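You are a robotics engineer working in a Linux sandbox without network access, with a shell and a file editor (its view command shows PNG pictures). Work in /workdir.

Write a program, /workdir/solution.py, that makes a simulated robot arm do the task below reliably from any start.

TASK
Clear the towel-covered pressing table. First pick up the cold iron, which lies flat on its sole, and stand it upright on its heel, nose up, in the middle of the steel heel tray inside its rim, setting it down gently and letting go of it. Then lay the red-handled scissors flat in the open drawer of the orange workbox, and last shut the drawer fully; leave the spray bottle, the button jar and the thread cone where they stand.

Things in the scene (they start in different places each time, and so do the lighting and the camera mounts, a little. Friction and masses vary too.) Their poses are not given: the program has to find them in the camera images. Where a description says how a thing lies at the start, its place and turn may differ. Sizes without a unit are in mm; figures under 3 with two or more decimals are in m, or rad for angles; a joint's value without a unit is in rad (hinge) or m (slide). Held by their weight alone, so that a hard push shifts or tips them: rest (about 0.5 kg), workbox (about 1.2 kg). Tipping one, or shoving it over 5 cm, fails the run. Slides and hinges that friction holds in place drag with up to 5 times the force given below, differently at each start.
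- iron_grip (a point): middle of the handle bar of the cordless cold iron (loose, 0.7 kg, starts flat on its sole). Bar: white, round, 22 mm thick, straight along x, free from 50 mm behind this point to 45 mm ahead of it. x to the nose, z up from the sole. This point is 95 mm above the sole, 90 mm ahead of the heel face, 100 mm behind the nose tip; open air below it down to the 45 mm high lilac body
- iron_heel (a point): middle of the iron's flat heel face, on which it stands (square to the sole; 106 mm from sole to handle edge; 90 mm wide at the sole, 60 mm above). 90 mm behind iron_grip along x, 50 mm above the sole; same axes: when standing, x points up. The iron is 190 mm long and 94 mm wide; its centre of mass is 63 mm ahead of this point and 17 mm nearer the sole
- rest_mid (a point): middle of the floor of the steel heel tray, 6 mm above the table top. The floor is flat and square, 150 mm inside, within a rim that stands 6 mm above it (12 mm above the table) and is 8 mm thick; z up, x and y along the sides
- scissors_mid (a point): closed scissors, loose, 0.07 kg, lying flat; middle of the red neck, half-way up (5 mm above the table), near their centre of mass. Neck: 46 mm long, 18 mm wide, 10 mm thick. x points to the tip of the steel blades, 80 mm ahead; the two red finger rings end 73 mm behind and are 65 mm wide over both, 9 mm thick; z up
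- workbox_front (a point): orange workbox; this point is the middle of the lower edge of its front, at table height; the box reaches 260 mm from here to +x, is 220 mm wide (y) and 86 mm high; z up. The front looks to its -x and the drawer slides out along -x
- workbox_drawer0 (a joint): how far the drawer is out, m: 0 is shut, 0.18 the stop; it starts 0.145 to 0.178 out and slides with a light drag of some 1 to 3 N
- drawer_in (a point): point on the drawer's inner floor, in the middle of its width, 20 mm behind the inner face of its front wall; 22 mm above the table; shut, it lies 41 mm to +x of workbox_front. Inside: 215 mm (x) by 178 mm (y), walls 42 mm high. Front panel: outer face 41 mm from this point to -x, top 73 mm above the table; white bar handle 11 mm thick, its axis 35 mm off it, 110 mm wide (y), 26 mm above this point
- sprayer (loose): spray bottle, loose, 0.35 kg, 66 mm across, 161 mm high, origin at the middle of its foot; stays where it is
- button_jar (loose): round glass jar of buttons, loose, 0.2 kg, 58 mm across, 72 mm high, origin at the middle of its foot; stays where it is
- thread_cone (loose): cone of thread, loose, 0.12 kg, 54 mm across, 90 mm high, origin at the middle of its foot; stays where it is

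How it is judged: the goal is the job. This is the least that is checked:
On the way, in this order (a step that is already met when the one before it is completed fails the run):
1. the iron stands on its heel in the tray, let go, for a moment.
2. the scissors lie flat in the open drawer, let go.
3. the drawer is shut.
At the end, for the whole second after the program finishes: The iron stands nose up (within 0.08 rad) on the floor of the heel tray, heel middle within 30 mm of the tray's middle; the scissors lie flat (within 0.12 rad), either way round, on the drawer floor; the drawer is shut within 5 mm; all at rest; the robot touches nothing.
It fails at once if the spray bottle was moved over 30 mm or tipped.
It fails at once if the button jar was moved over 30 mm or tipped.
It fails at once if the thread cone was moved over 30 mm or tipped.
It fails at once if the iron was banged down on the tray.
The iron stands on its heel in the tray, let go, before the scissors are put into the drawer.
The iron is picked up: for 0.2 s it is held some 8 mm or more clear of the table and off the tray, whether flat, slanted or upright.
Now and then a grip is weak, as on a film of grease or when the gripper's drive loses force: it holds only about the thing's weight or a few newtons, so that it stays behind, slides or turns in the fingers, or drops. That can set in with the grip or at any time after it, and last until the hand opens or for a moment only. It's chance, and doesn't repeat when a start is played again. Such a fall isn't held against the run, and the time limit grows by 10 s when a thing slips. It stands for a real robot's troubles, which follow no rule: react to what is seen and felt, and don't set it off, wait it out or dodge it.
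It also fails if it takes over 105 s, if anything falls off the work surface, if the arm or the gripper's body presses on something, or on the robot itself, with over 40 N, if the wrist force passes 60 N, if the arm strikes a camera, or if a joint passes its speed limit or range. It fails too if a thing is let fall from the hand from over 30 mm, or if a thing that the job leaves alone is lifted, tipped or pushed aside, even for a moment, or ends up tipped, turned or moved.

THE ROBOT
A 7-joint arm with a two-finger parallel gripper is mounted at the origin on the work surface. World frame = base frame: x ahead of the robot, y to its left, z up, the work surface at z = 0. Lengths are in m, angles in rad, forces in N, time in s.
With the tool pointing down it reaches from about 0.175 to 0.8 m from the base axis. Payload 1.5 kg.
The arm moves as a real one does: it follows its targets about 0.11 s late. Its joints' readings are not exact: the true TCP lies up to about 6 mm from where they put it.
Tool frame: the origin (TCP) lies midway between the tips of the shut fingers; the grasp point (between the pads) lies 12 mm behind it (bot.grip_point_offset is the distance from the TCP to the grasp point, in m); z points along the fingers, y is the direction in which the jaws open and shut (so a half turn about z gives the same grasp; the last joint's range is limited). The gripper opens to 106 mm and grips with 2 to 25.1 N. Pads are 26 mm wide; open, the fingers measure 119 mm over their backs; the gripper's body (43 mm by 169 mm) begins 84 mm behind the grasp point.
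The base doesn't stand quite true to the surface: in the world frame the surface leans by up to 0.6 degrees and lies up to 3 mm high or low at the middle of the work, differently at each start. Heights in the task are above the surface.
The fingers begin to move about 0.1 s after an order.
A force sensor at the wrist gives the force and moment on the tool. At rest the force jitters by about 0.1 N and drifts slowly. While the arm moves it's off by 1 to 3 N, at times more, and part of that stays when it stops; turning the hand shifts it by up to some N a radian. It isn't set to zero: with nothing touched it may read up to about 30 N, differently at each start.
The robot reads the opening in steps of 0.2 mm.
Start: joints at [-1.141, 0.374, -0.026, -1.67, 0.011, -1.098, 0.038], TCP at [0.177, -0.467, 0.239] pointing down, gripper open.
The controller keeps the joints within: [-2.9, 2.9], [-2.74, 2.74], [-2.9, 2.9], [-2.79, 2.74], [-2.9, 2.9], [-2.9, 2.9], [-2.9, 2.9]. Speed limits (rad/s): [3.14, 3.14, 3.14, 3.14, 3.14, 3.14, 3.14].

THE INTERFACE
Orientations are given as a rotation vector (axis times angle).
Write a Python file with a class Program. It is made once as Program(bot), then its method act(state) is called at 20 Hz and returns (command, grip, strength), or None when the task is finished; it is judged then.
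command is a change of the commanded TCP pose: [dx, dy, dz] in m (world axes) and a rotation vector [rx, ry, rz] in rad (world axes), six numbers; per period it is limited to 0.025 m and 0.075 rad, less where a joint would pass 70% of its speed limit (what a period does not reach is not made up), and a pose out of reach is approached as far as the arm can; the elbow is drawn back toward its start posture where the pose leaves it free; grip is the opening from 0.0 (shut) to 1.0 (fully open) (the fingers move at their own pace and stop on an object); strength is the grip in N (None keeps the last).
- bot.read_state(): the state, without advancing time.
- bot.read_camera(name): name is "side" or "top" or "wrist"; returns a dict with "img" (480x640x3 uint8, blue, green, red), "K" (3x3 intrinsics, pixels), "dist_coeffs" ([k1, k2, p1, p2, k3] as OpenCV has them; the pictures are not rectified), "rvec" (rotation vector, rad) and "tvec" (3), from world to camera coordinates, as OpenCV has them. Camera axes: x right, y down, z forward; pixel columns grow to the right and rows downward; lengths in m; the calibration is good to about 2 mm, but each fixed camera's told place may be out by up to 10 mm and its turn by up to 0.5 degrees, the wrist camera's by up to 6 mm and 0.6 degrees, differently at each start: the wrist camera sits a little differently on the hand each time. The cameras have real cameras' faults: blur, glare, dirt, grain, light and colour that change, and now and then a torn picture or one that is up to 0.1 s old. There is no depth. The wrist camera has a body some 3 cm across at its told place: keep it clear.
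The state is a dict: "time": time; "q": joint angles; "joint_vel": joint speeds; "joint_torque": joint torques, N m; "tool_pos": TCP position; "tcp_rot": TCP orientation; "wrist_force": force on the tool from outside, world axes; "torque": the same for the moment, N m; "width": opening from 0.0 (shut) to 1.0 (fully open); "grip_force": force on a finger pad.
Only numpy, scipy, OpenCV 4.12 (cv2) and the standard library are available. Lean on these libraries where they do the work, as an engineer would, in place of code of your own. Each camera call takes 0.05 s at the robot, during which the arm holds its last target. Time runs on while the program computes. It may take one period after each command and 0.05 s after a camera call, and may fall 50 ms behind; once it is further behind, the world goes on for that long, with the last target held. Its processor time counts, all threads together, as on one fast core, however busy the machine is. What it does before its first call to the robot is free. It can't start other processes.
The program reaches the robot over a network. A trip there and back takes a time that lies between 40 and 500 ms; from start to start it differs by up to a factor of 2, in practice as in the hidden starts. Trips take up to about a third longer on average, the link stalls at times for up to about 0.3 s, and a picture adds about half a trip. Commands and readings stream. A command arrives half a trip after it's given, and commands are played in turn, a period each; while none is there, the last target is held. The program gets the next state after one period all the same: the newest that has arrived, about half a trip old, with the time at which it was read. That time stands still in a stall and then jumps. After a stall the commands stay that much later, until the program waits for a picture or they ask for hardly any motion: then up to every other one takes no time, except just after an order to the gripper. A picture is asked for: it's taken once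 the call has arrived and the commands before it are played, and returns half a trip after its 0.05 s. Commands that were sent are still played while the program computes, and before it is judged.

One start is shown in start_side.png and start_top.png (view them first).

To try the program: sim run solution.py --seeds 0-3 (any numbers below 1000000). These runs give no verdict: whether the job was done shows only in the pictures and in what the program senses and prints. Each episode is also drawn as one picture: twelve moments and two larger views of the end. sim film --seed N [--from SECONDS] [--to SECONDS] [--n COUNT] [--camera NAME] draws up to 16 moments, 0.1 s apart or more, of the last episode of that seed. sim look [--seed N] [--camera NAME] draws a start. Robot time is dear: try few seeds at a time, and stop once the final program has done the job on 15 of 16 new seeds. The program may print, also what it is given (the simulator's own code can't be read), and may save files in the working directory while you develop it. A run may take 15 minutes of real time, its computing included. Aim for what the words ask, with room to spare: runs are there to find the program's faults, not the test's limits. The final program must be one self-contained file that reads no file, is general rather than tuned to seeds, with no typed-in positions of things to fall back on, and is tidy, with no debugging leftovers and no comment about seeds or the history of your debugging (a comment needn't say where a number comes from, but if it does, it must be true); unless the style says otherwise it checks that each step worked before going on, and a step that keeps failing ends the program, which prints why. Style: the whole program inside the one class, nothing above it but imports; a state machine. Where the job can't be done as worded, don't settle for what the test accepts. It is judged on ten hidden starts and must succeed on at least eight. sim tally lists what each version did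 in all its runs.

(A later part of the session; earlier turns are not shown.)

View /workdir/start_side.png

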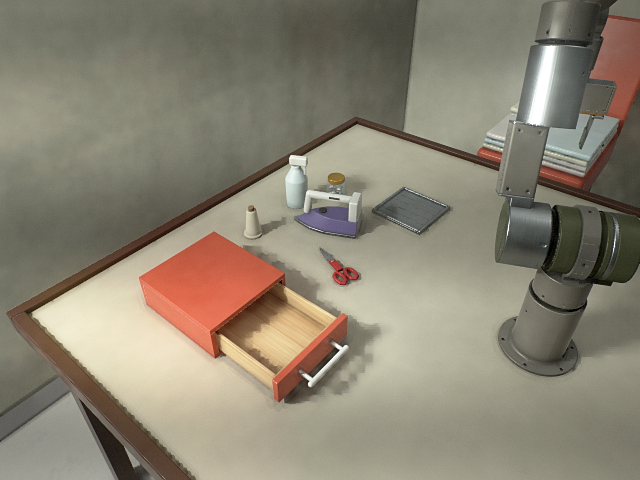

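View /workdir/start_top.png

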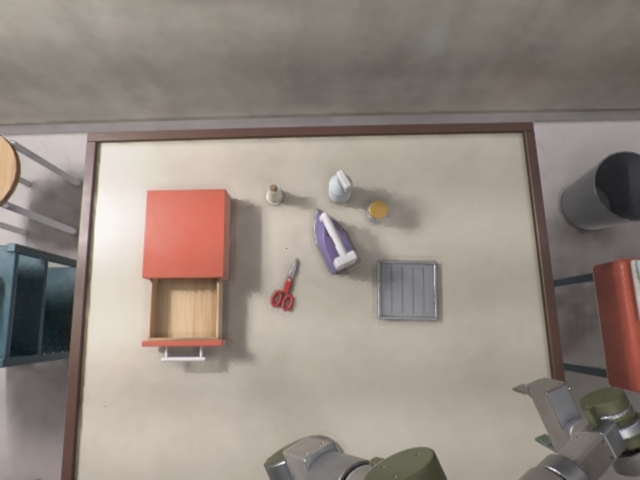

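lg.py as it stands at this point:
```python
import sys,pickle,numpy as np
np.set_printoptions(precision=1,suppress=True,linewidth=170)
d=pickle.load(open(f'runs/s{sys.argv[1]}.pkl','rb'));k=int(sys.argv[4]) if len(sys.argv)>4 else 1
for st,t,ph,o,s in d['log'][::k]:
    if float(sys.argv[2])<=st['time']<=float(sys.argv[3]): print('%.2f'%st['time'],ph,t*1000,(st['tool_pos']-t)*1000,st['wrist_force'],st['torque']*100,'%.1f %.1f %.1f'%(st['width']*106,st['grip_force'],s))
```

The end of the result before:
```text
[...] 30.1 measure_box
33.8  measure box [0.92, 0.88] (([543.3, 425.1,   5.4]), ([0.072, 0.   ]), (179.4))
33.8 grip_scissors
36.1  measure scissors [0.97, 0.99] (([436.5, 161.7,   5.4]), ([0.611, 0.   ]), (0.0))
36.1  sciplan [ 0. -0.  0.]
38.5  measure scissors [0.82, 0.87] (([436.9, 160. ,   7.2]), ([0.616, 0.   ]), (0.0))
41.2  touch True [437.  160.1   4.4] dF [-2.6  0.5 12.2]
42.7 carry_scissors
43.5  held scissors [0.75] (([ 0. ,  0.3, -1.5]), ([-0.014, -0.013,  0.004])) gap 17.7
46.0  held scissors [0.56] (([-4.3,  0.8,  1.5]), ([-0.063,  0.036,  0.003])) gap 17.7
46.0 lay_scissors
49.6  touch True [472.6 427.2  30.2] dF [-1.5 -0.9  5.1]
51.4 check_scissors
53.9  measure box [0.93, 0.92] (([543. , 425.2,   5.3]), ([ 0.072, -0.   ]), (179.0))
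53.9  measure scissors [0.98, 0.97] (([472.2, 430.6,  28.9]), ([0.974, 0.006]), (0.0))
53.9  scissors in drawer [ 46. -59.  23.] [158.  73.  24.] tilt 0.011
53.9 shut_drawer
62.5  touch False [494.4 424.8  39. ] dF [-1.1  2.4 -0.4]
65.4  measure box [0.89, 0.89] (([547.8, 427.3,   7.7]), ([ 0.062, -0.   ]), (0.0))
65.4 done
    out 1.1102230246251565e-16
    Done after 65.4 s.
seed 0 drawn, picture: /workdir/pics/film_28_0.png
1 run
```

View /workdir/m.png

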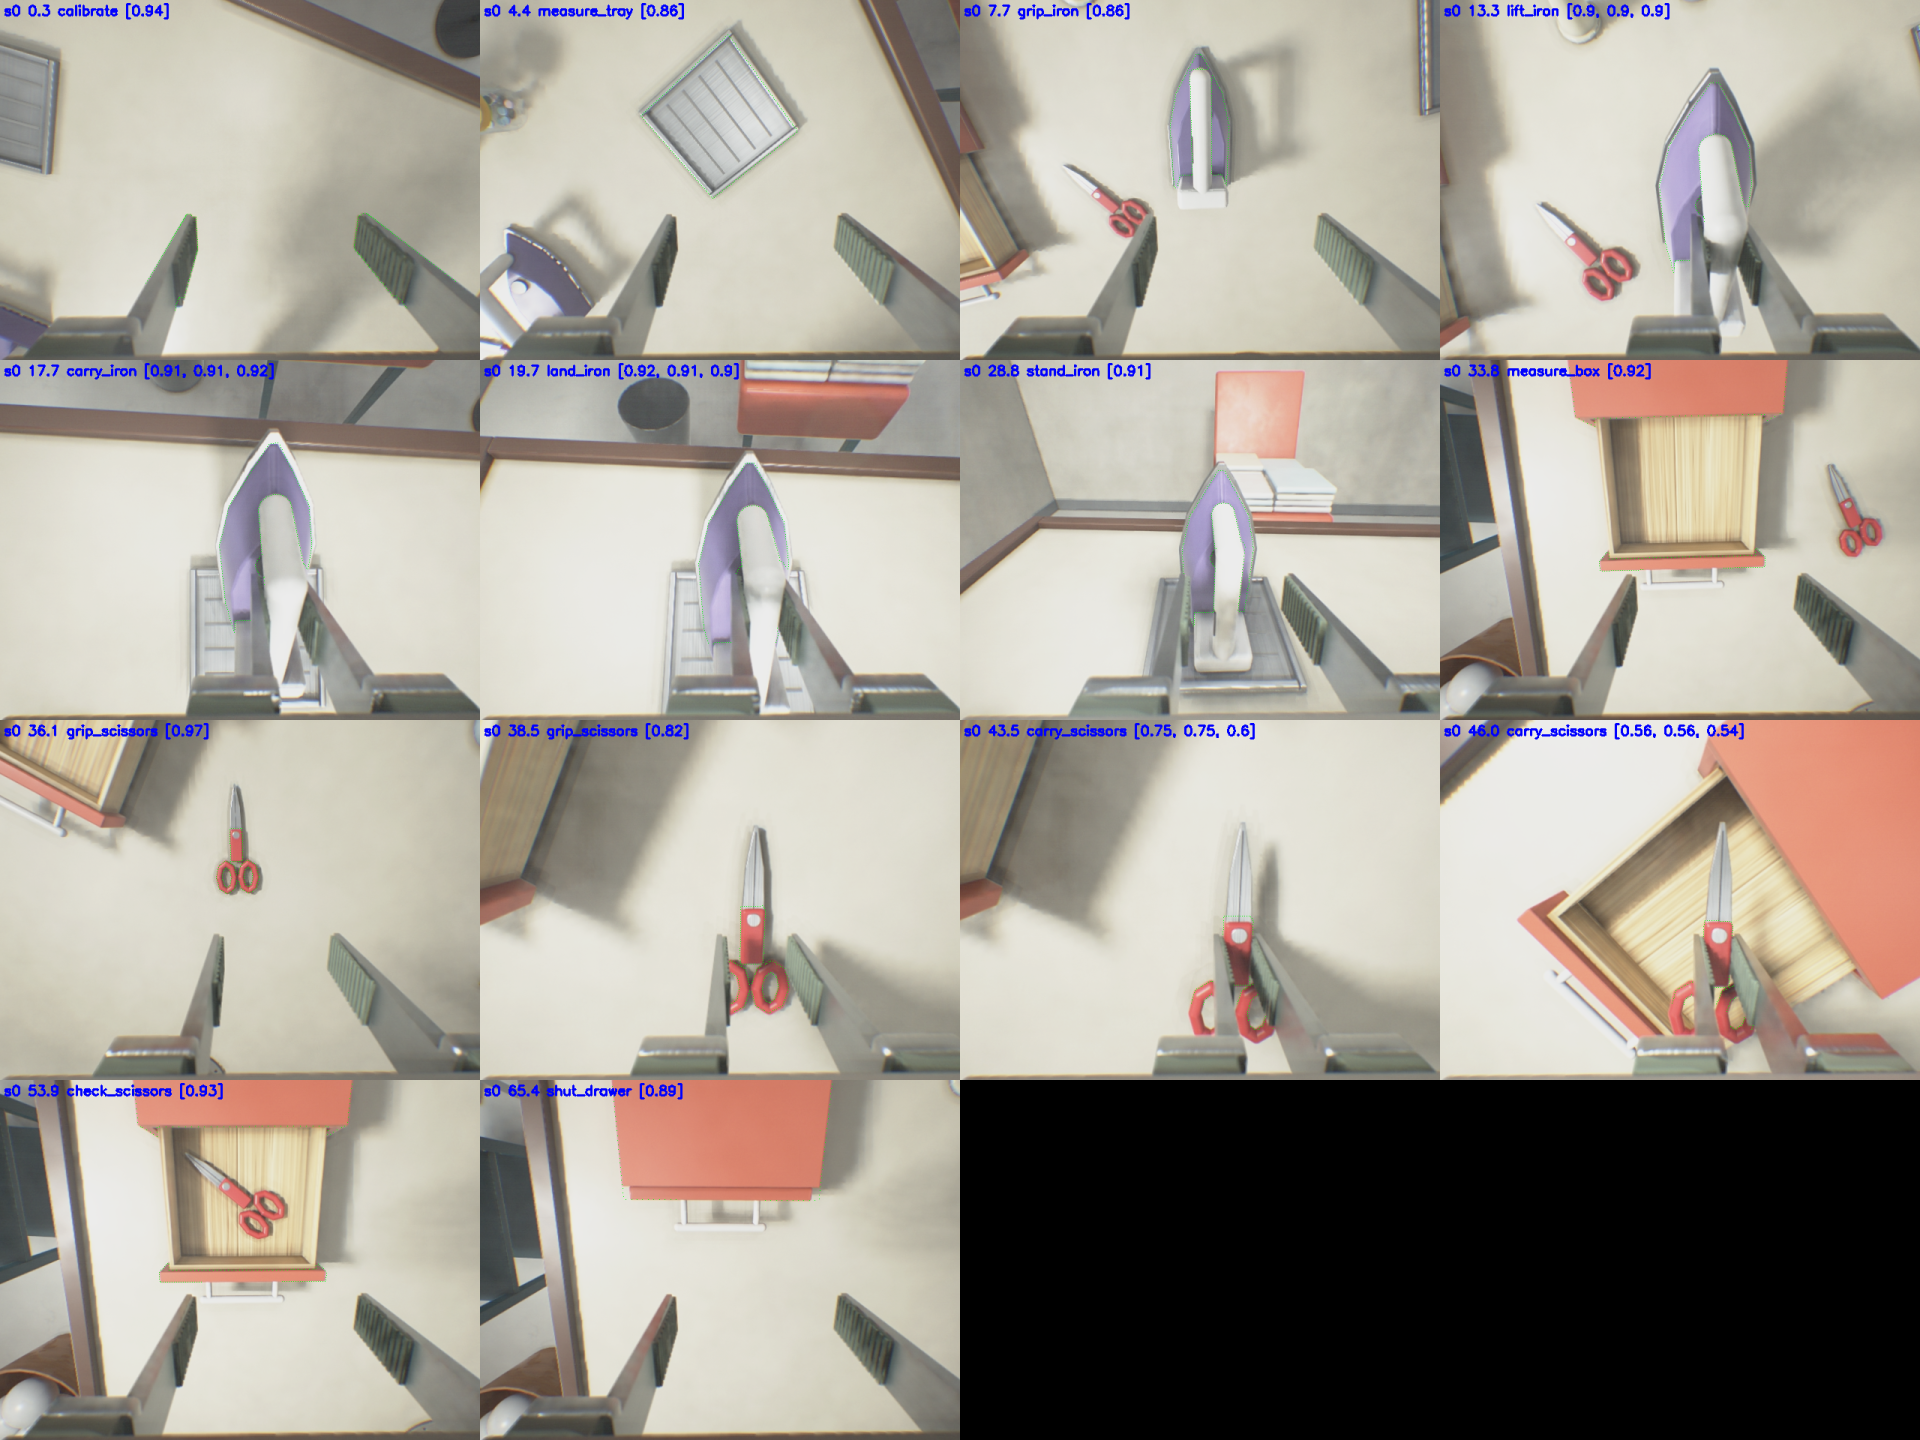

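```bash
cd /workdir; python3 lg.py 0 10.6 13.3 2 | cut -c1-110; python3 lg.py 0 20 27.5 2; python3 lg.py 0 39.5 42 3; python3 lg.py 0 56 63 3;  sim film --seed 0 --from 19 --to 29 --n 12 --camera side
```

View /workdir/pics/film_28_0.png

```text
10.66 grip_iron [541.  -10.9  79.4] [0.2 0.  0.1] [  3.   7. -12.] [  4.5 -45.  -10.8] 59.5 0.0 10.0
10.76 grip_iron [541.  -10.9  79.4] [ 0.  0. -0.] [  2.5   7.1 -12. ] [  4.3 -44.1 -12.3] 41.5 0.0 10.0
10.86 grip_iron [541.  -10.9  79.4] [-0.1 -0.7 -0.1] [  3.2   6.3 -11.6] [-22.4 -47.6  11.7] 21.7 10.0 10.0
10.96 grip_iron [541.  -10.9  79.4] [-0.1 -0.7 -0.1] [  3.    6.3 -12.5] [-11.3 -51.    7. ] 21.7 10.0 25.0
11.06 grip_iron [541.  -10.9  79.4] [-0.1 -0.7 -0.1] [  3.3   6.  -12.1] [-10.5 -53.8   6.8] 21.7 10.0 25.0
11.16 grip_iron [541.  -10.9  79.4] [-0.1 -0.7 -0.1] [  2.8   5.9 -11.9] [-16.6 -51.7  16.6] 21.3 25.0 25.0
11.24 lift_iron [541.  -10.8  79.4] [-0.2 -0.8 -0.1] [  2.9   5.7 -12.2] [-18.6 -49.2  18.6] 21.3 25.0 25.0
11.35 lift_iron [541.1 -10.3  79.4] [-0.2 -1.3 -0.1] [  2.5   5.4 -12.1] [-25.1 -46.1  23.1] 21.3 25.0 25.0
11.46 lift_iron [540.4  -9.2  80.6] [ 0.5 -2.4 -1.4] [  2.7   5.  -12.2] [-28.6 -45.5  27.6] 21.3 25.0 25.0
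11.55 lift_iron [536.9  -8.6  85.4] [ 4.  -3.  -6.1] [  2.4   5.1 -12.4] [-29.1 -44.8  29.9] 21.3 25.0 25.0
11.66 lift_iron [532.1  -7.7  91.2] [  8.6  -3.5 -11.8] [  2.1   4.4 -10.9] [-22.  -35.8  24.9] 21.3 25.0 25.0
11.75 lift_iron [526.8  -6.8  96.9] [ 14.2  -4.1 -17.3] [ 3.6  1.9 -9. ] [-56.6 -20.7  37.4] 21.3 24.9 25.0
11.86 lift_iron [521.2  -5.8 102.4] [ 17.3  -2.3 -20.3] [  2.8   4.6 -14.5] [-25.3 -62.7  20.4] 21.3 25.0 25.0
11.95 lift_iron [515.3  -4.7 107.5] [ 18.7  -1.4 -19.5] [  4.2   5.1 -16.5] [-21.7 -56.3  17. ] 21.3 25.1 25.0
12.06 lift_iron [509.2  -3.6 112.2] [ 19.   -1.3 -17.5] [  2.4   6.9 -17.5] [-15.8 -51.3  11.7] 21.3 25.1 25.0
12.16 lift_iron [502.7  -2.4 116.6] [ 19.8  -1.1 -16. ] [  2.5   6.4 -18. ] [-15.7 -44.   11.7] 21.3 25.1 25.0
12.23 lift_iron [496.1  -1.2 120.7] [ 22.   -1.5 -16. ] [  2.3   6.5 -16.8] [-12.6 -38.1   9.8] 21.3 25.1 25.0
12.36 lift_iron [489.1  -0.  124.2] [ 21.1  -1.2 -13.2] [  3.2   7.2 -18.5] [-10.  -28.4   7.8] 21.3 25.1 25.0
12.46 lift_iron [482.2   1.2 132.6] [ 21.4  -1.2 -17.1] [  1.6   7.1 -17.4] [ -6.5 -19.6   6.8] 21.3 25.0 25.0
12.56 lift_iron [475.3   2.5 141.8] [ 21.5  -1.1 -22.1] [  2.6   7.8 -18.4] [ -3.9 -10.4   6.7] 21.3 25.0 25.0
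12.66 lift_iron [468.6   3.7 150.6] [ 20.6  -0.7 -27. ] [  2.9   6.4 -19.7] [ 5.7 -2.9  3.3] 21.3 25.0 25.0
12.73 lift_iron [463.4   4.6 157.5] [ 19.5  -0.1 -29.3] [  1.9   6.9 -20.8] [18.1  5.9  2.9] 21.3 25.0 25.0
12.86 lift_iron [460.6   5.1 161.3] [ 13.9   0.5 -21.5] [  2.1   7.1 -20.9] [18.7 24.   4.3] 21.3 25.0 25.0
12.95 lift_iron [459.7   5.3 162.4] [  8.3   1.3 -14.3] [  2.4   6.5 -19.5] [20.4 38.2  7.3] 21.3 25.0 25.0
13.06 lift_iron [459.7   5.3 162.5] [ 1.6  2.2 -6.6] [  2.2   7.6 -19.8] [26.  56.8  6.8] 21.3 25.0 25.0
13.16 lift_iron [459.7   5.3 162.5] [-1.8  2.7 -2.4] [  2.1   7.6 -20. ] [28.5 70.3  8.2] 21.3 25.0 25.0
13.26 lift_iron [459.7   5.3 162.5] [-1.3  2.  -0.6] [  2.5   7.4 -20.7] [25.1 62.6  8.5] 21.3 25.0 25.0
20.05 land_iron [ 557.7 -443.4  143.1] [ 0.1  0.5 -0.1] [  4.3   7.4 -21. ] [175.2  13.7  17.2] 21.3 25.0 25.0
20.16 land_iron [ 557.9 -445.3  143.1] [ 0.   2.5 -0. ] [  4.6   7.5 -20.9] [174.1  12.   18.3] 21.3 25.0 25.0
20.24 land_iron [ 558.1 -448.8  143. ] [-0.1  5.9  0.1] [  4.4   7.6 -20.7] [177.1  12.7  18.1] 21.3 25.0 25.0
20.35 land_iron [ 558.4 -453.2  142.8] [-0.6  9.5  0. ] [  4.6   7.7 -20.2] [171.    6.1  20.6] 21.3 25.0 25.0
20.46 land_iron [ 558.7 -457.8  142.6] [-1.2 11.5  0.1] [  4.3   8.2 -20.4] [181.8  13.6  16.7] 21.3 25.0 25.0
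20.56 land_iron [ 559.  -462.3  142.5] [-1.4 11.8  0.7] [  4.6   7.6 -21.2] [175.4  12.3  17.5] 21.3 25.0 25.0
20.65 land_iron [ 559.2 -466.4  142.3] [-1.4 11.3  1.2] [  4.7   6.9 -21. ] [168.6  10.4  17.9] 21.3 25.0 25.0
20.76 land_iron [ 559.4 -469.1  142.2] [-1.1  9.5  0.4] [  4.1   7.6 -21.2] [172.   11.3  16.6] 21.3 25.0 25.0
20.86 land_iron [ 559.5 -470.2  142.2] [-0.6  6.6  0.4] [  4.5   7.3 -20.2] [175.   12.   15.5] 21.3 25.0 25.0
20.94 land_iron [ 559.5 -470.4  142.2] [-0.3  3.5  0.4] [  4.2   6.9 -20.4] [174.1   6.5  17.5] 21.3 25.0 25.0
21.06 land_iron [ 559.5 -470.4  142.2] [-0.2  0.7  0.4] [  4.2   7.3 -19.6] [172.    8.6  15.5] 21.3 25.0 25.0
21.15 land_iron [ 559.5 -470.4  142.2] [-0.  -0.1  0.4] [  4.5   8.  -19. ] [167.3  11.   16.4] 21.3 25.0 25.0
21.26 land_iron [ 559.5 -470.4  141.7] [ 0.1 -0.3  0.8] [  4.2   7.9 -17.8] [158.2  12.7  13.2] 21.3 25.0 25.0
21.35 land_iron [ 559.5 -470.4  140.8] [ 0.2 -0.6  1.8] [  3.8   7.8 -17.3] [150.   15.7  12.2] 21.3 25.0 25.0
21.46 land_iron [ 559.5 -470.4  139.9] [ 0.3 -0.5  2.7] [  3.5   8.3 -17.8] [153.8  23.7   9. ] 21.3 25.0 25.0
21.56 land_iron [ 559.5 -470.4  139. ] [ 0.4 -0.7  3.5] [  3.3   8.2 -16.6] [143.7  25.2   7.6] 21.3 25.0 25.0
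21.65 land_iron [ 559.5 -470.4  142.1] [ 0.4 -1.1  0.4] [  3.4   8.4 -15.3] [128.2  27.4   5.5] 21.3 25.0 25.0
21.76 land_iron [ 559.5 -470.4  142.1] [ 0.4 -1.4  0.4] [  3.1   8.3 -13.6] [111.2  31.5   4.1] 21.3 25.0 25.0
21.86 stand_iron [ 559.5 -470.2  142.1] [ 0.5 -1.8  0.3] [  3.1   7.6 -11.8] [89.  33.8  0.6] 21.3 25.0 25.0
21.96 stand_iron [ 559.4 -469.3  142.2] [ 0.4 -2.   0.3] [  3.4   8.  -13.8] [99.9 27.5  5.1] 21.3 25.0 25.0
22.06 stand_iron [ 559.2 -466.9  142.4] [ 0.6 -4.   0.1] [  3.3   7.5 -13.4] [92.5 25.3  5.9] 21.3 25.0 25.0
22.15 stand_iron [ 559.  -463.3  142.6] [ 0.6 -7.5 -0.1] [  3.7   7.2 -14.2] [95.7 18.2 12.2] 21.3 25.0 25.0
22.15 stand_iron [ 558.7 -459.3  142.9] [  0.9 -11.5  -0.4] [  3.7   7.2 -14.2] [95.7 18.2 12.2] 21.3 25.0 25.0
22.36 stand_iron [ 558.4 -455.3  142.9] [  1.5 -11.   -0.2] [  2.8   8.1 -12.7] [74.9 34.6 -1.5] 21.3 25.0 25.0
22.45 stand_iron [ 558.1 -451.3  142.8] [  1.3 -15.6  -0.1] [  3.6   7.3 -14. ] [94.1 23.4  6.7] 21.3 25.0 25.0
22.54 stand_iron [ 557.8 -447.2  142.7] [  1.  -19.4   0.2] [  4.2   6.8 -15.3] [113.2   9.4  19.2] 21.3 25.0 25.0
22.66 stand_iron [ 557.6 -443.2  142.3] [  1.6 -17.9   0.5] [  2.8   7.2 -13.4] [92.8 28.4  2.5] 21.3 25.0 25.0
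22.76 stand_iron [ 557.3 -439.2  142. ] [  1.5 -17.9   0.9] [  2.6   7.1 -12.9] [93.  28.3  2.2] 21.3 25.0 25.0
22.86 stand_iron [ 557.  -435.2  141.4] [  1.7 -17.5   1.2] [  3.7   7.7 -14. ] [92.3 33.9 -2.9] 21.3 25.0 25.0
22.96 stand_iron [ 556.7 -431.2  140.8] [  1.6 -17.4   1.6] [  1.9   7.4 -14.2] [93.9 35.7 -7. ] 21.3 25.0 25.0
23.05 stand_iron [ 556.4 -427.3  140.1] [  1.7 -17.6   1.9] [  1.6   6.7 -12.8] [ 94.1  38.9 -10.4] 21.3 25.0 25.0
23.15 stand_iron [ 556.1 -423.3  139.1] [  1.7 -17.4   2.3] [  2.3   7.7 -13.7] [ 96.8  43.4 -12.9] 21.3 25.0 25.0
23.25 stand_iron [ 555.9 -419.4  138.1] [  1.7 -17.2   2.6] [  2.2   7.  -13.6] [ 97.9  45.  -16.7] 21.3 25.0 25.0
23.36 stand_iron [ 555.6 -415.5  137.1] [  1.8 -16.8   2.8] [  2.2   7.5 -13.9] [101.1  47.1 -21.7] 21.3 25.0 25.0
23.45 stand_iron [ 555.3 -411.7  135.8] [  1.9 -16.8   3.3] [  1.4   7.3 -13.7] [102.7  49.6 -27.3] 21.3 25.1 25.0
23.54 stand_iron [ 555.  -407.9  134.5] [  1.9 -17.    3.7] [  2.3   7.8 -14.1] [102.6  51.1 -30. ] 21.3 25.1 25.0
23.66 stand_iron [ 554.8 -404.1  133.1] [  1.9 -16.2   3.8] [  0.9   7.1 -14.3] [102.8  54.  -34.6] 21.3 25.1 25.0
23.74 stand_iron [ 554.5 -400.4  131.4] [  1.9 -16.6   4.4] [  1.5   7.7 -13.9] [103.5  55.8 -38.9] 21.3 25.1 25.0
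23.85 stand_iron [ 554.3 -396.7  129.8] [  1.9 -16.    4.6] [  1.8   7.9 -13.5] [103.4  57.5 -45.1] 21.3 25.1 25.0
23.95 stand_iron [ 554.  -393.1  128. ] [  1.9 -15.9   4.9] [  2.1   7.1 -14.1] [103.1  59.  -50.3] 21.3 25.1 25.0
24.06 stand_iron [ 553.8 -389.7  126.2] [  2.2 -15.    4.9] [  0.9   7.5 -15. ] [105.7  54.6 -49.8] 21.3 25.1 25.0
24.06 stand_iron [ 553.6 -387.   124.8] [  2.4 -17.7   6.3] [  0.9   7.5 -15. ] [105.7  54.6 -49.8] 21.3 25.1 25.0
24.06 stand_iron [ 553.5 -385.6  124. ] [  2.5 -19.2   7.1] [  0.9   7.5 -15. ] [105.7  54.6 -49.8] 21.3 25.1 25.0
24.36 stand_iron [ 553.4 -385.1  123.7] [ 2.7 -8.3  1.6] [  0.8   7.  -14.2] [103.8  47.4 -52.3] 21.3 25.1 25.0
24.46 stand_iron [ 553.4 -385.1  123.7] [ 2.9 -4.6 -0.5] [  0.7   6.8 -14.3] [100.9  46.1 -53.9] 21.3 25.1 25.0
24.56 stand_iron [ 553.4 -385.1  123.7] [ 2.8 -1.3 -2.5] [  1.3   7.7 -13.4] [ 98.6  43.2 -55.3] 21.3 25.1 25.0
24.66 stand_iron [ 553.4 -385.1  123.7] [ 2.6  0.6 -3.7] [  1.7   7.2 -15.3] [119.4  38.6 -47.3] 21.3 25.1 25.0
24.74 stand_iron [ 553.4 -385.1  123.7] [ 2.2  0.9 -4. ] [  1.9   5.3 -16.8] [141.9  37.2 -36. ] 21.3 25.1 25.0
24.85 stand_iron [ 553.4 -385.1  123.7] [ 2.5  0.9 -3.3] [  3.6   5.3 -18.1] [165.   31.3  -7.6] 21.3 25.0 25.0
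24.93 stand_iron [ 553.4 -385.1  123.7] [ 2.8  1.  -2.8] [  3.9   5.7 -18.3] [176.   27.7   7.3] 21.3 25.0 25.0
25.06 stand_iron [ 553.4 -385.1  123.7] [ 2.4  0.9 -2.5] [  4.8   5.3 -18.8] [188.8  23.1  26.8] 21.3 25.0 25.0
25.15 stand_iron [ 553.4 -385.1  123.7] [ 2.2  0.9 -1.8] [  4.7   5.6 -19.2] [202.9  23.7  29.9] 21.3 25.0 25.0
25.26 stand_iron [ 553.4 -385.1  123.7] [ 1.8  0.8 -1.2] [  4.9   5.6 -19.6] [217.3  23.3  33.2] 21.3 25.0 25.0
25.34 stand_iron [ 553.4 -385.1  123.7] [ 1.4  0.7 -0.5] [  4.3   6.  -19.5] [217.1  22.7  31.9] 21.3 25.0 17.0
25.46 stand_iron [ 553.4 -385.1  123.7] [ 1.1  0.6 -0. ] [  4.8   6.  -19.5] [215.7  22.3  34.5] 21.3 25.0 11.5
25.55 stand_iron [ 553.4 -385.1  123.7] [ 1.1  0.7 -0.1] [  5.    5.7 -19.3] [215.   21.2  35.2] 21.3 25.0 7.8
25.64 stand_iron [ 553.4 -385.1  123.7] [0.9 0.7 0.1] [  5.    6.  -19.3] [208.4  20.3  36.5] 21.5 20.6 5.3
25.75 stand_iron [ 553.4 -385.1  123.7] [0.4 0.4 0.7] [  4.8   5.8 -18. ] [192.1  18.9  35.1] 21.5 13.9 3.6
25.78 stand_iron [ 553.4 -385.1  123.7] [0.4 0.3 0.9] [  5.1   6.  -18.1] [185.   18.7  34. ] 21.7 11.5 2.4
25.78 stand_iron [ 553.4 -385.1  123.7] [0.4 0.3 0.9] [  5.1   6.  -18.1] [185.   18.7  34. ] 21.7 11.5 10.0
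26.06 stand_iron [ 553.4 -385.1  123.7] [0.1 0.  1.1] [  4.9   6.2 -16.5] [158.5  16.1  34.9] 21.8 4.3 10.0
26.15 stand_iron [ 553.4 -385.1  123.7] [0.1 0.  1.1] [  5.    6.4 -16.4] [152.   16.   34.1] 21.8 2.9 10.0
26.26 stand_iron [ 553.4 -385.1  123.7] [0.1 0.1 1.1] [  5.    6.8 -15.9] [144.2  15.9  31.8] 21.8 2.0 10.0
26.36 stand_iron [ 553.4 -385.   123.8] [0.2 0.  1. ] [  5.    7.  -15.5] [139.5  16.1  32. ] 21.7 10.0 10.0
26.45 stand_iron [ 553.3 -383.4  124.2] [-1.1 -2.4  2.2] [  4.3   6.2 -13.8] [103.8  15.9  19.8] 33.9 0.0 10.0
26.56 stand_iron [ 553.  -377.9  125.8] [-0.6 -7.9 -0.3] [  4.5   6.9 -14.2] [106.7  15.6  21. ] 55.6 0.0 10.0
26.66 stand_iron [ 552.4 -367.8  128.7] [  0.6 -17.7  -4. ] [  4.4   6.9 -13.9] [107.4  16.   21.9] 61.2 0.0 10.0
26.75 stand_iron [ 551.5 -354.9  132.4] [  1.5 -30.5  -8. ] [  4.4   6.2 -14.2] [108.3  16.5  22.9] 61.9 0.0 10.0
26.86 stand_iron [ 550.7 -341.5  136.2] [  2.2 -43.4 -12.2] [  4.1   6.2 -14.2] [105.9  15.7  22.2] 61.9 0.0 10.0
26.92 stand_iron [ 550.  -329.7  139.6] [  2.1 -54.2 -15.2] [  4.4   6.4 -14.4] [106.9  16.4  21.5] 61.9 0.0 10.0
26.92 stand_iron [ 549.5 -321.8  141.8] [  2.6 -62.1 -17.5] [  4.4   6.4 -14.4] [106.9  16.4  21.5] 61.9 0.0 10.0
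27.16 stand_iron [ 549.3 -318.5  142.8] [  2.5 -42.5 -12. ] [  4.1   5.5 -13.9] [105.9  14.9  22.3] 61.9 0.0 10.0
27.26 stand_iron [ 549.2 -317.9  143. ] [  2.4 -29.2  -8.3] [  5.1   6.6 -14.6] [105.9  16.1  23.5] 61.9 0.0 10.0
27.34 stand_iron [ 549.2 -317.9  143. ] [  2.  -18.3  -5.2] [  4.6   7.8 -14. ] [105.5  16.   21.5] 61.9 0.0 10.0
27.45 stand_iron [ 549.2 -317.9  143. ] [ 1.6 -7.  -2. ] [  4.6   6.9 -13.3] [105.6  17.2  22.2] 61.9 0.0 10.0
39.52 grip_scissors [436.8 160.1  11.2] [-0.   1.5 14.1] [  1.5   6.5 -12.9] [ 11.2 -10.6  -3.7] 40.1 0.0 10.0
39.67 grip_scissors [436.9 160.   10.2] [-0.4  0.4  5.1] [  1.9   6.2 -12.7] [10.  -9.5 -3.7] 40.1 0.0 10.0
39.82 grip_scissors [436.9 160.   10.2] [-0.2  0.2  0.4] [  1.8   6.  -12.7] [ 10.2 -11.6  -4. ] 40.1 0.0 10.0
39.97 grip_scissors [436.9 160.   10.2] [0.  0.2 0. ] [  2.    6.4 -12.9] [ 10.  -11.7  -4.2] 40.1 0.0 10.0
40.12 grip_scissors [436.9 160.    9.3] [-0.  -0.5  0.9] [  2.    6.2 -12.9] [ 10.3 -11.3  -4.2] 40.1 0.0 10.0
40.25 grip_scissors [436.9 160.    7.9] [-0.3 -0.4  2.1] [  2.1   6.2 -12.7] [ 10.2 -10.9  -2.7] 40.1 0.0 10.0
40.42 grip_scissors [436.9 160.    6.6] [-0.6 -0.3  2.1] [  2.1   6.4 -12.6] [ 11.6 -11.2  -4.6] 40.1 0.0 10.0
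40.56 grip_scissors [436.9 160.    5.2] [-0.2 -0.1  2.4] [  2.5   6.3 -12.6] [ 11.1 -11.9  -3.7] 40.1 0.0 10.0
40.71 grip_scissors [436.9 160.    3.9] [-0.1  0.   2.4] [  2.1   6.  -12.4] [ 11.6 -10.2  -3.7] 40.1 0.0 10.0
40.87 grip_scissors [436.9 160.    2.5] [0.  0.1 2.4] [  1.9   6.7 -12.8] [10.7 -9.3 -4.3] 40.1 0.0 10.0
41.01 grip_scissors [436.9 160.    4.4] [0.1 0.1 0. ] [ 0.1  6.5 -4. ] [32.3 33.  -1.1] 40.1 4.3 10.0
41.17 grip_scissors [436.9 160.    4.4] [ 0.1  0.1 -0. ] [-1.8  6.6  5.2] [52.9 84.2  2.8] 40.1 9.0 10.0
41.31 grip_scissors [436.9 160.    4.7] [ 0.1  0.1 -0.3] [ 0.3  6.4 -4.2] [30.7 36.8 -1. ] 40.1 4.2 10.0
41.46 grip_scissors [436.9 160.    5.2] [ 0.1  0.1 -0.8] [ 0.7  6.3 -6.3] [28.  23.8 -1.1] 40.1 3.3 10.0
41.62 grip_scissors [436.9 160.    5.4] [ 0.1  0.1 -0.9] [ 1.2  6.4 -7.9] [23.8 12.  -1.8] 40.1 2.4 10.0
41.77 grip_scissors [436.9 160.    5.4] [ 0.   0.1 -0.9] [  1.8   6.5 -11.8] [14.  -8.5 -2.7] 40.1 0.4 10.0
41.92 grip_scissors [436.9 160.    5.4] [-0.1 -0.1 -0.6] [  2.2   6.  -12.7] [ 11.5 -11.8  -3.7] 40.1 0.0 10.0
56.08 shut_drawer [293.6 407.2  86.6] [ 0.6  1.  29.6] [  2.7   7.  -11.6] [13.1 -3.6 -0.7] 29.9 0.0 10.0
56.22 shut_drawer [293.6 407.2  64.9] [ 0.6  0.6 38.3] [  2.1   6.6 -13.1] [11.1 -5.2 -0.5] 29.9 0.0 10.0
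56.38 shut_drawer [293.6 407.2  47.1] [ 0.3  0.  33.8] [  3.3   6.3 -11.8] [12.7 -6.1 -0.2] 29.9 0.0 10.0
56.52 shut_drawer [293.6 407.2  39.9] [ 0.2 -0.1 19.6] [  2.7   6.4 -12.5] [14.1 -5.5 -0.8] 29.9 0.0 10.0
56.67 shut_drawer [293.6 407.2  39.3] [-0.1 -0.4  4.9] [  2.7   7.4 -13.6] [14.4 -5.1 -0.5] 29.9 0.0 10.0
56.81 shut_drawer [293.7 407.2  39.3] [ 0.1 -0.   0.5] [  2.1   6.7 -12.7] [12.5 -4.1  0.4] 29.9 0.0 10.0
56.96 shut_drawer [296.1 407.4  39.3] [-2.3  0.2  0.3] [  1.9   7.  -12.4] [12.  -5.  -0.8] 29.9 0.0 10.0
57.12 shut_drawer [305.  408.   39.3] [-11.   -0.5   0.1] [  2.    7.2 -12.4] [14.  -3.1 -0.1] 29.9 0.0 10.0
57.27 shut_drawer [317.8 408.9  39.3] [-21.3  -2.1  -0.2] [  2.    6.4 -13. ] [13.5 -2.2 -1. ] 29.9 0.0 10.0
57.42 shut_drawer [331.  409.9  39.3] [-23.7  -1.9  -0.1] [  2.7   6.9 -12.7] [12.  -5.4 -0.8] 29.9 0.0 10.0
57.57 shut_drawer [344.2 410.8  39.3] [-27.8  -2.3  -0.7] [-1.8  5.6 -9.8] [-1.  66.5 -1.9] 29.9 1.9 10.0
57.72 shut_drawer [357.3 411.8  39.3] [-25.5  -2.2  -0.7] [ -1.4   6.8 -12.9] [11.3 51.8  0.1] 29.9 1.5 10.0
57.87 shut_drawer [370.5 412.7  39.3] [-25.5  -2.3  -0.6] [ -1.    6.  -13.6] [ 4.7 55.4 -0.8] 29.9 1.6 10.0
58.02 shut_drawer [383.7 413.7  39.3] [-24.4  -2.3  -0.6] [ -0.5   6.8 -12.6] [ 1.2 56.3 -0.4] 29.9 1.6 10.0
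58.16 shut_drawer [396.9 414.6  39.3] [-25.7  -2.5  -0.5] [ -1.4   6.1 -12.8] [-2.8 56.6 -1.3] 29.9 1.6 10.0
58.32 shut_drawer [410.1 415.6  39.3] [-24.8  -2.5  -0.5] [ -0.8   5.9 -12.9] [-8.7 54.8 -1.5] 29.9 1.6 10.0
58.48 shut_drawer [423.3 416.6  39.3] [-24.   -2.6  -0.4] [ -0.8   5.3 -13.3] [-16.5  55.5  -1.7] 29.9 1.6 10.0
58.60 shut_drawer [436.4 417.5  39.3] [-26.1  -2.8  -0.4] [ -1.4   5.7 -13.5] [-22.5  54.7  -1.5] 29.9 1.6 10.0
58.76 shut_drawer [449.6 418.5  39.3] [-25.2  -2.4  -0.2] [ -1.1   4.  -13.4] [-25.3  53.6  -2.5] 29.9 1.6 10.0
58.92 shut_drawer [462.7 419.4  39.3] [-24.4  -2.1  -0.1] [  0.    5.6 -13.1] [-24.4  55.2  -2.9] 29.9 1.6 10.0
59.07 shut_drawer [473.5 420.2  39.3] [-21.9  -1.8  -0.1] [ -0.8   5.3 -12.6] [-28.7  54.9  -3.7] 29.9 1.6 10.0
59.23 shut_drawer [477.8 420.5  39.3] [-12.5  -1.1  -0.1] [ -0.7   5.1 -12.4] [-25.6  50.4  -3.5] 29.9 1.6 10.0
59.38 shut_drawer [478.2 420.5  39.3] [-3.  -0.5 -0.1] [  0.4   5.4 -11.9] [-19.8  53.6  -1.1] 29.9 2.1 10.0
59.52 shut_drawer [478.2 420.5  39.3] [-2.8 -0.2 -0.3] [-4.1  4.3 -9.8] [-36.8 109.2  -4.2] 29.9 3.3 10.0
59.67 shut_drawer [478.2 420.5  39.3] [-2.8 -0.2 -0.3] [-3.8  4.1 -9.7] [-40.6 110.9  -5.5] 29.9 3.3 10.0
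59.83 shut_drawer [478.2 420.5  39.3] [-2.7 -0.2 -0.3] [-4.4  4.2 -9.4] [-45.2 112.8  -6.7] 29.9 3.4 10.0
59.98 shut_drawer [478.2 420.5  39.3] [-2.7 -0.1 -0.3] [-4.   4.1 -9.3] [-46.8 115.8  -5.2] 29.9 3.5 10.0
60.12 shut_drawer [478.2 420.5  39.3] [-2.8  0.1 -0.4] [-4.3  3.9 -9.9] [-44.3 116.2  -5.4] 29.9 3.5 10.0
60.27 shut_drawer [478.8 420.6  39.3] [-3.3  0.1 -0.5] [-4.4  3.9 -9.4] [-46.1 119.3  -5.1] 29.9 3.6 10.0
60.42 shut_drawer [480.6 420.7  39.3] [-5.1 -0.  -0.5] [-4.8  3.7 -9. ] [-49.2 122.8  -5.6] 29.9 3.7 10.0
60.58 shut_drawer [482.4 420.8  39.3] [-6.9 -0.2 -0.5] [-5.1  4.1 -9.7] [-41.9 130.5  -4.5] 29.9 3.8 10.0
60.73 shut_drawer [484.2 421.   39.3] [-6.5  1.5 -0.4] [ -3.7   5.8 -11.1] [-12.3 110.6  -7.5] 29.9 3.2 10.0
60.87 shut_drawer [486.  421.1  39.3] [-7.7  1.7 -0.4] [ -4.5   5.6 -10.1] [-15.6 130.8  -8.9] 29.9 3.7 10.0
61.01 shut_drawer [487.8 421.2  39.3] [-7.5  2.2 -0.4] [ -4.2   5.8 -10.3] [ -9.4 120.6  -9. ] 29.9 3.5 10.0
61.17 shut_drawer [489.6 421.3  39.3] [-7.6  2.3 -0.4] [ -5.2   6.1 -10.3] [ -7.9 128.2  -9.6] 29.9 3.7 10.0
61.33 shut_drawer [491.3 421.5  39.3] [-7.5  2.5 -0.4] [ -4.8   6.6 -10.3] [ -5.  125.7 -10.1] 29.9 3.6 10.0
61.48 shut_drawer [493.1 421.6  39.3] [-7.6  2.5 -0.4] [-5.4  6.3 -9.7] [ -4.6 129.1  -9.4] 29.9 3.7 10.0
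61.62 shut_drawer [494.9 421.7  39.3] [-7.6  2.6 -0.4] [ -4.8   6.4 -10.3] [ -3.  128.4 -10.1] 29.9 3.7 10.0
61.77 shut_drawer [496.7 421.9  39.3] [-7.6  2.6 -0.4] [ -5.1   6.6 -10.2] [ -5.  129.3  -8.8] 29.9 3.7 10.0
61.92 shut_drawer [498.5 422.   39.3] [-7.8  2.6 -0.4] [-5.   6.7 -9.9] [ -4.4 127.1 -10.3] 29.9 3.7 10.0
62.08 shut_drawer [498.5 422.   39.3] [-6.3  2.7 -0.4] [-5.   6.1 -9.7] [ -5.2 130.4 -10.5] 29.9 3.8 10.0
62.23 shut_drawer [498.5 422.   39.3] [-4.4  2.9 -0.4] [-4.8  6.4 -9.9] [ -2.8 127.1  -8.5] 29.9 3.7 10.0
62.38 shut_drawer [498.5 422.   39.3] [-4.1  2.9 -0.3] [-5.1  6.3 -9.9] [ -4.  125.9  -8.8] 29.9 3.6 10.0
62.52 shut_drawer [498.5 422.   39.3] [-4.1  2.8 -0.4] [-5.2  6.4 -9.7] [ -5.7 126.8 -10.2] 29.9 3.6 10.0
62.67 shut_drawer [496.2 421.8  39.3] [-1.8  3.  -0.4] [-5.4  6.2 -9.6] [ -5.8 128.8 -10.2] 29.9 3.7 10.0
62.81 shut_drawer [488.6 421.3  39.3] [ 5.9  3.6 -0.4] [-5.3  6.3 -9.9] [ -6.5 128.6  -9.8] 29.9 3.7 10.0
62.97 shut_drawer [480.9 420.7  39.3] [13.4  4.2 -0.4] [ -1.8   7.3 -11.2] [ 4.7 63.7 -7.5] 29.9 1.9 10.0
picture: /workdir/pics/part_0_0.png
```

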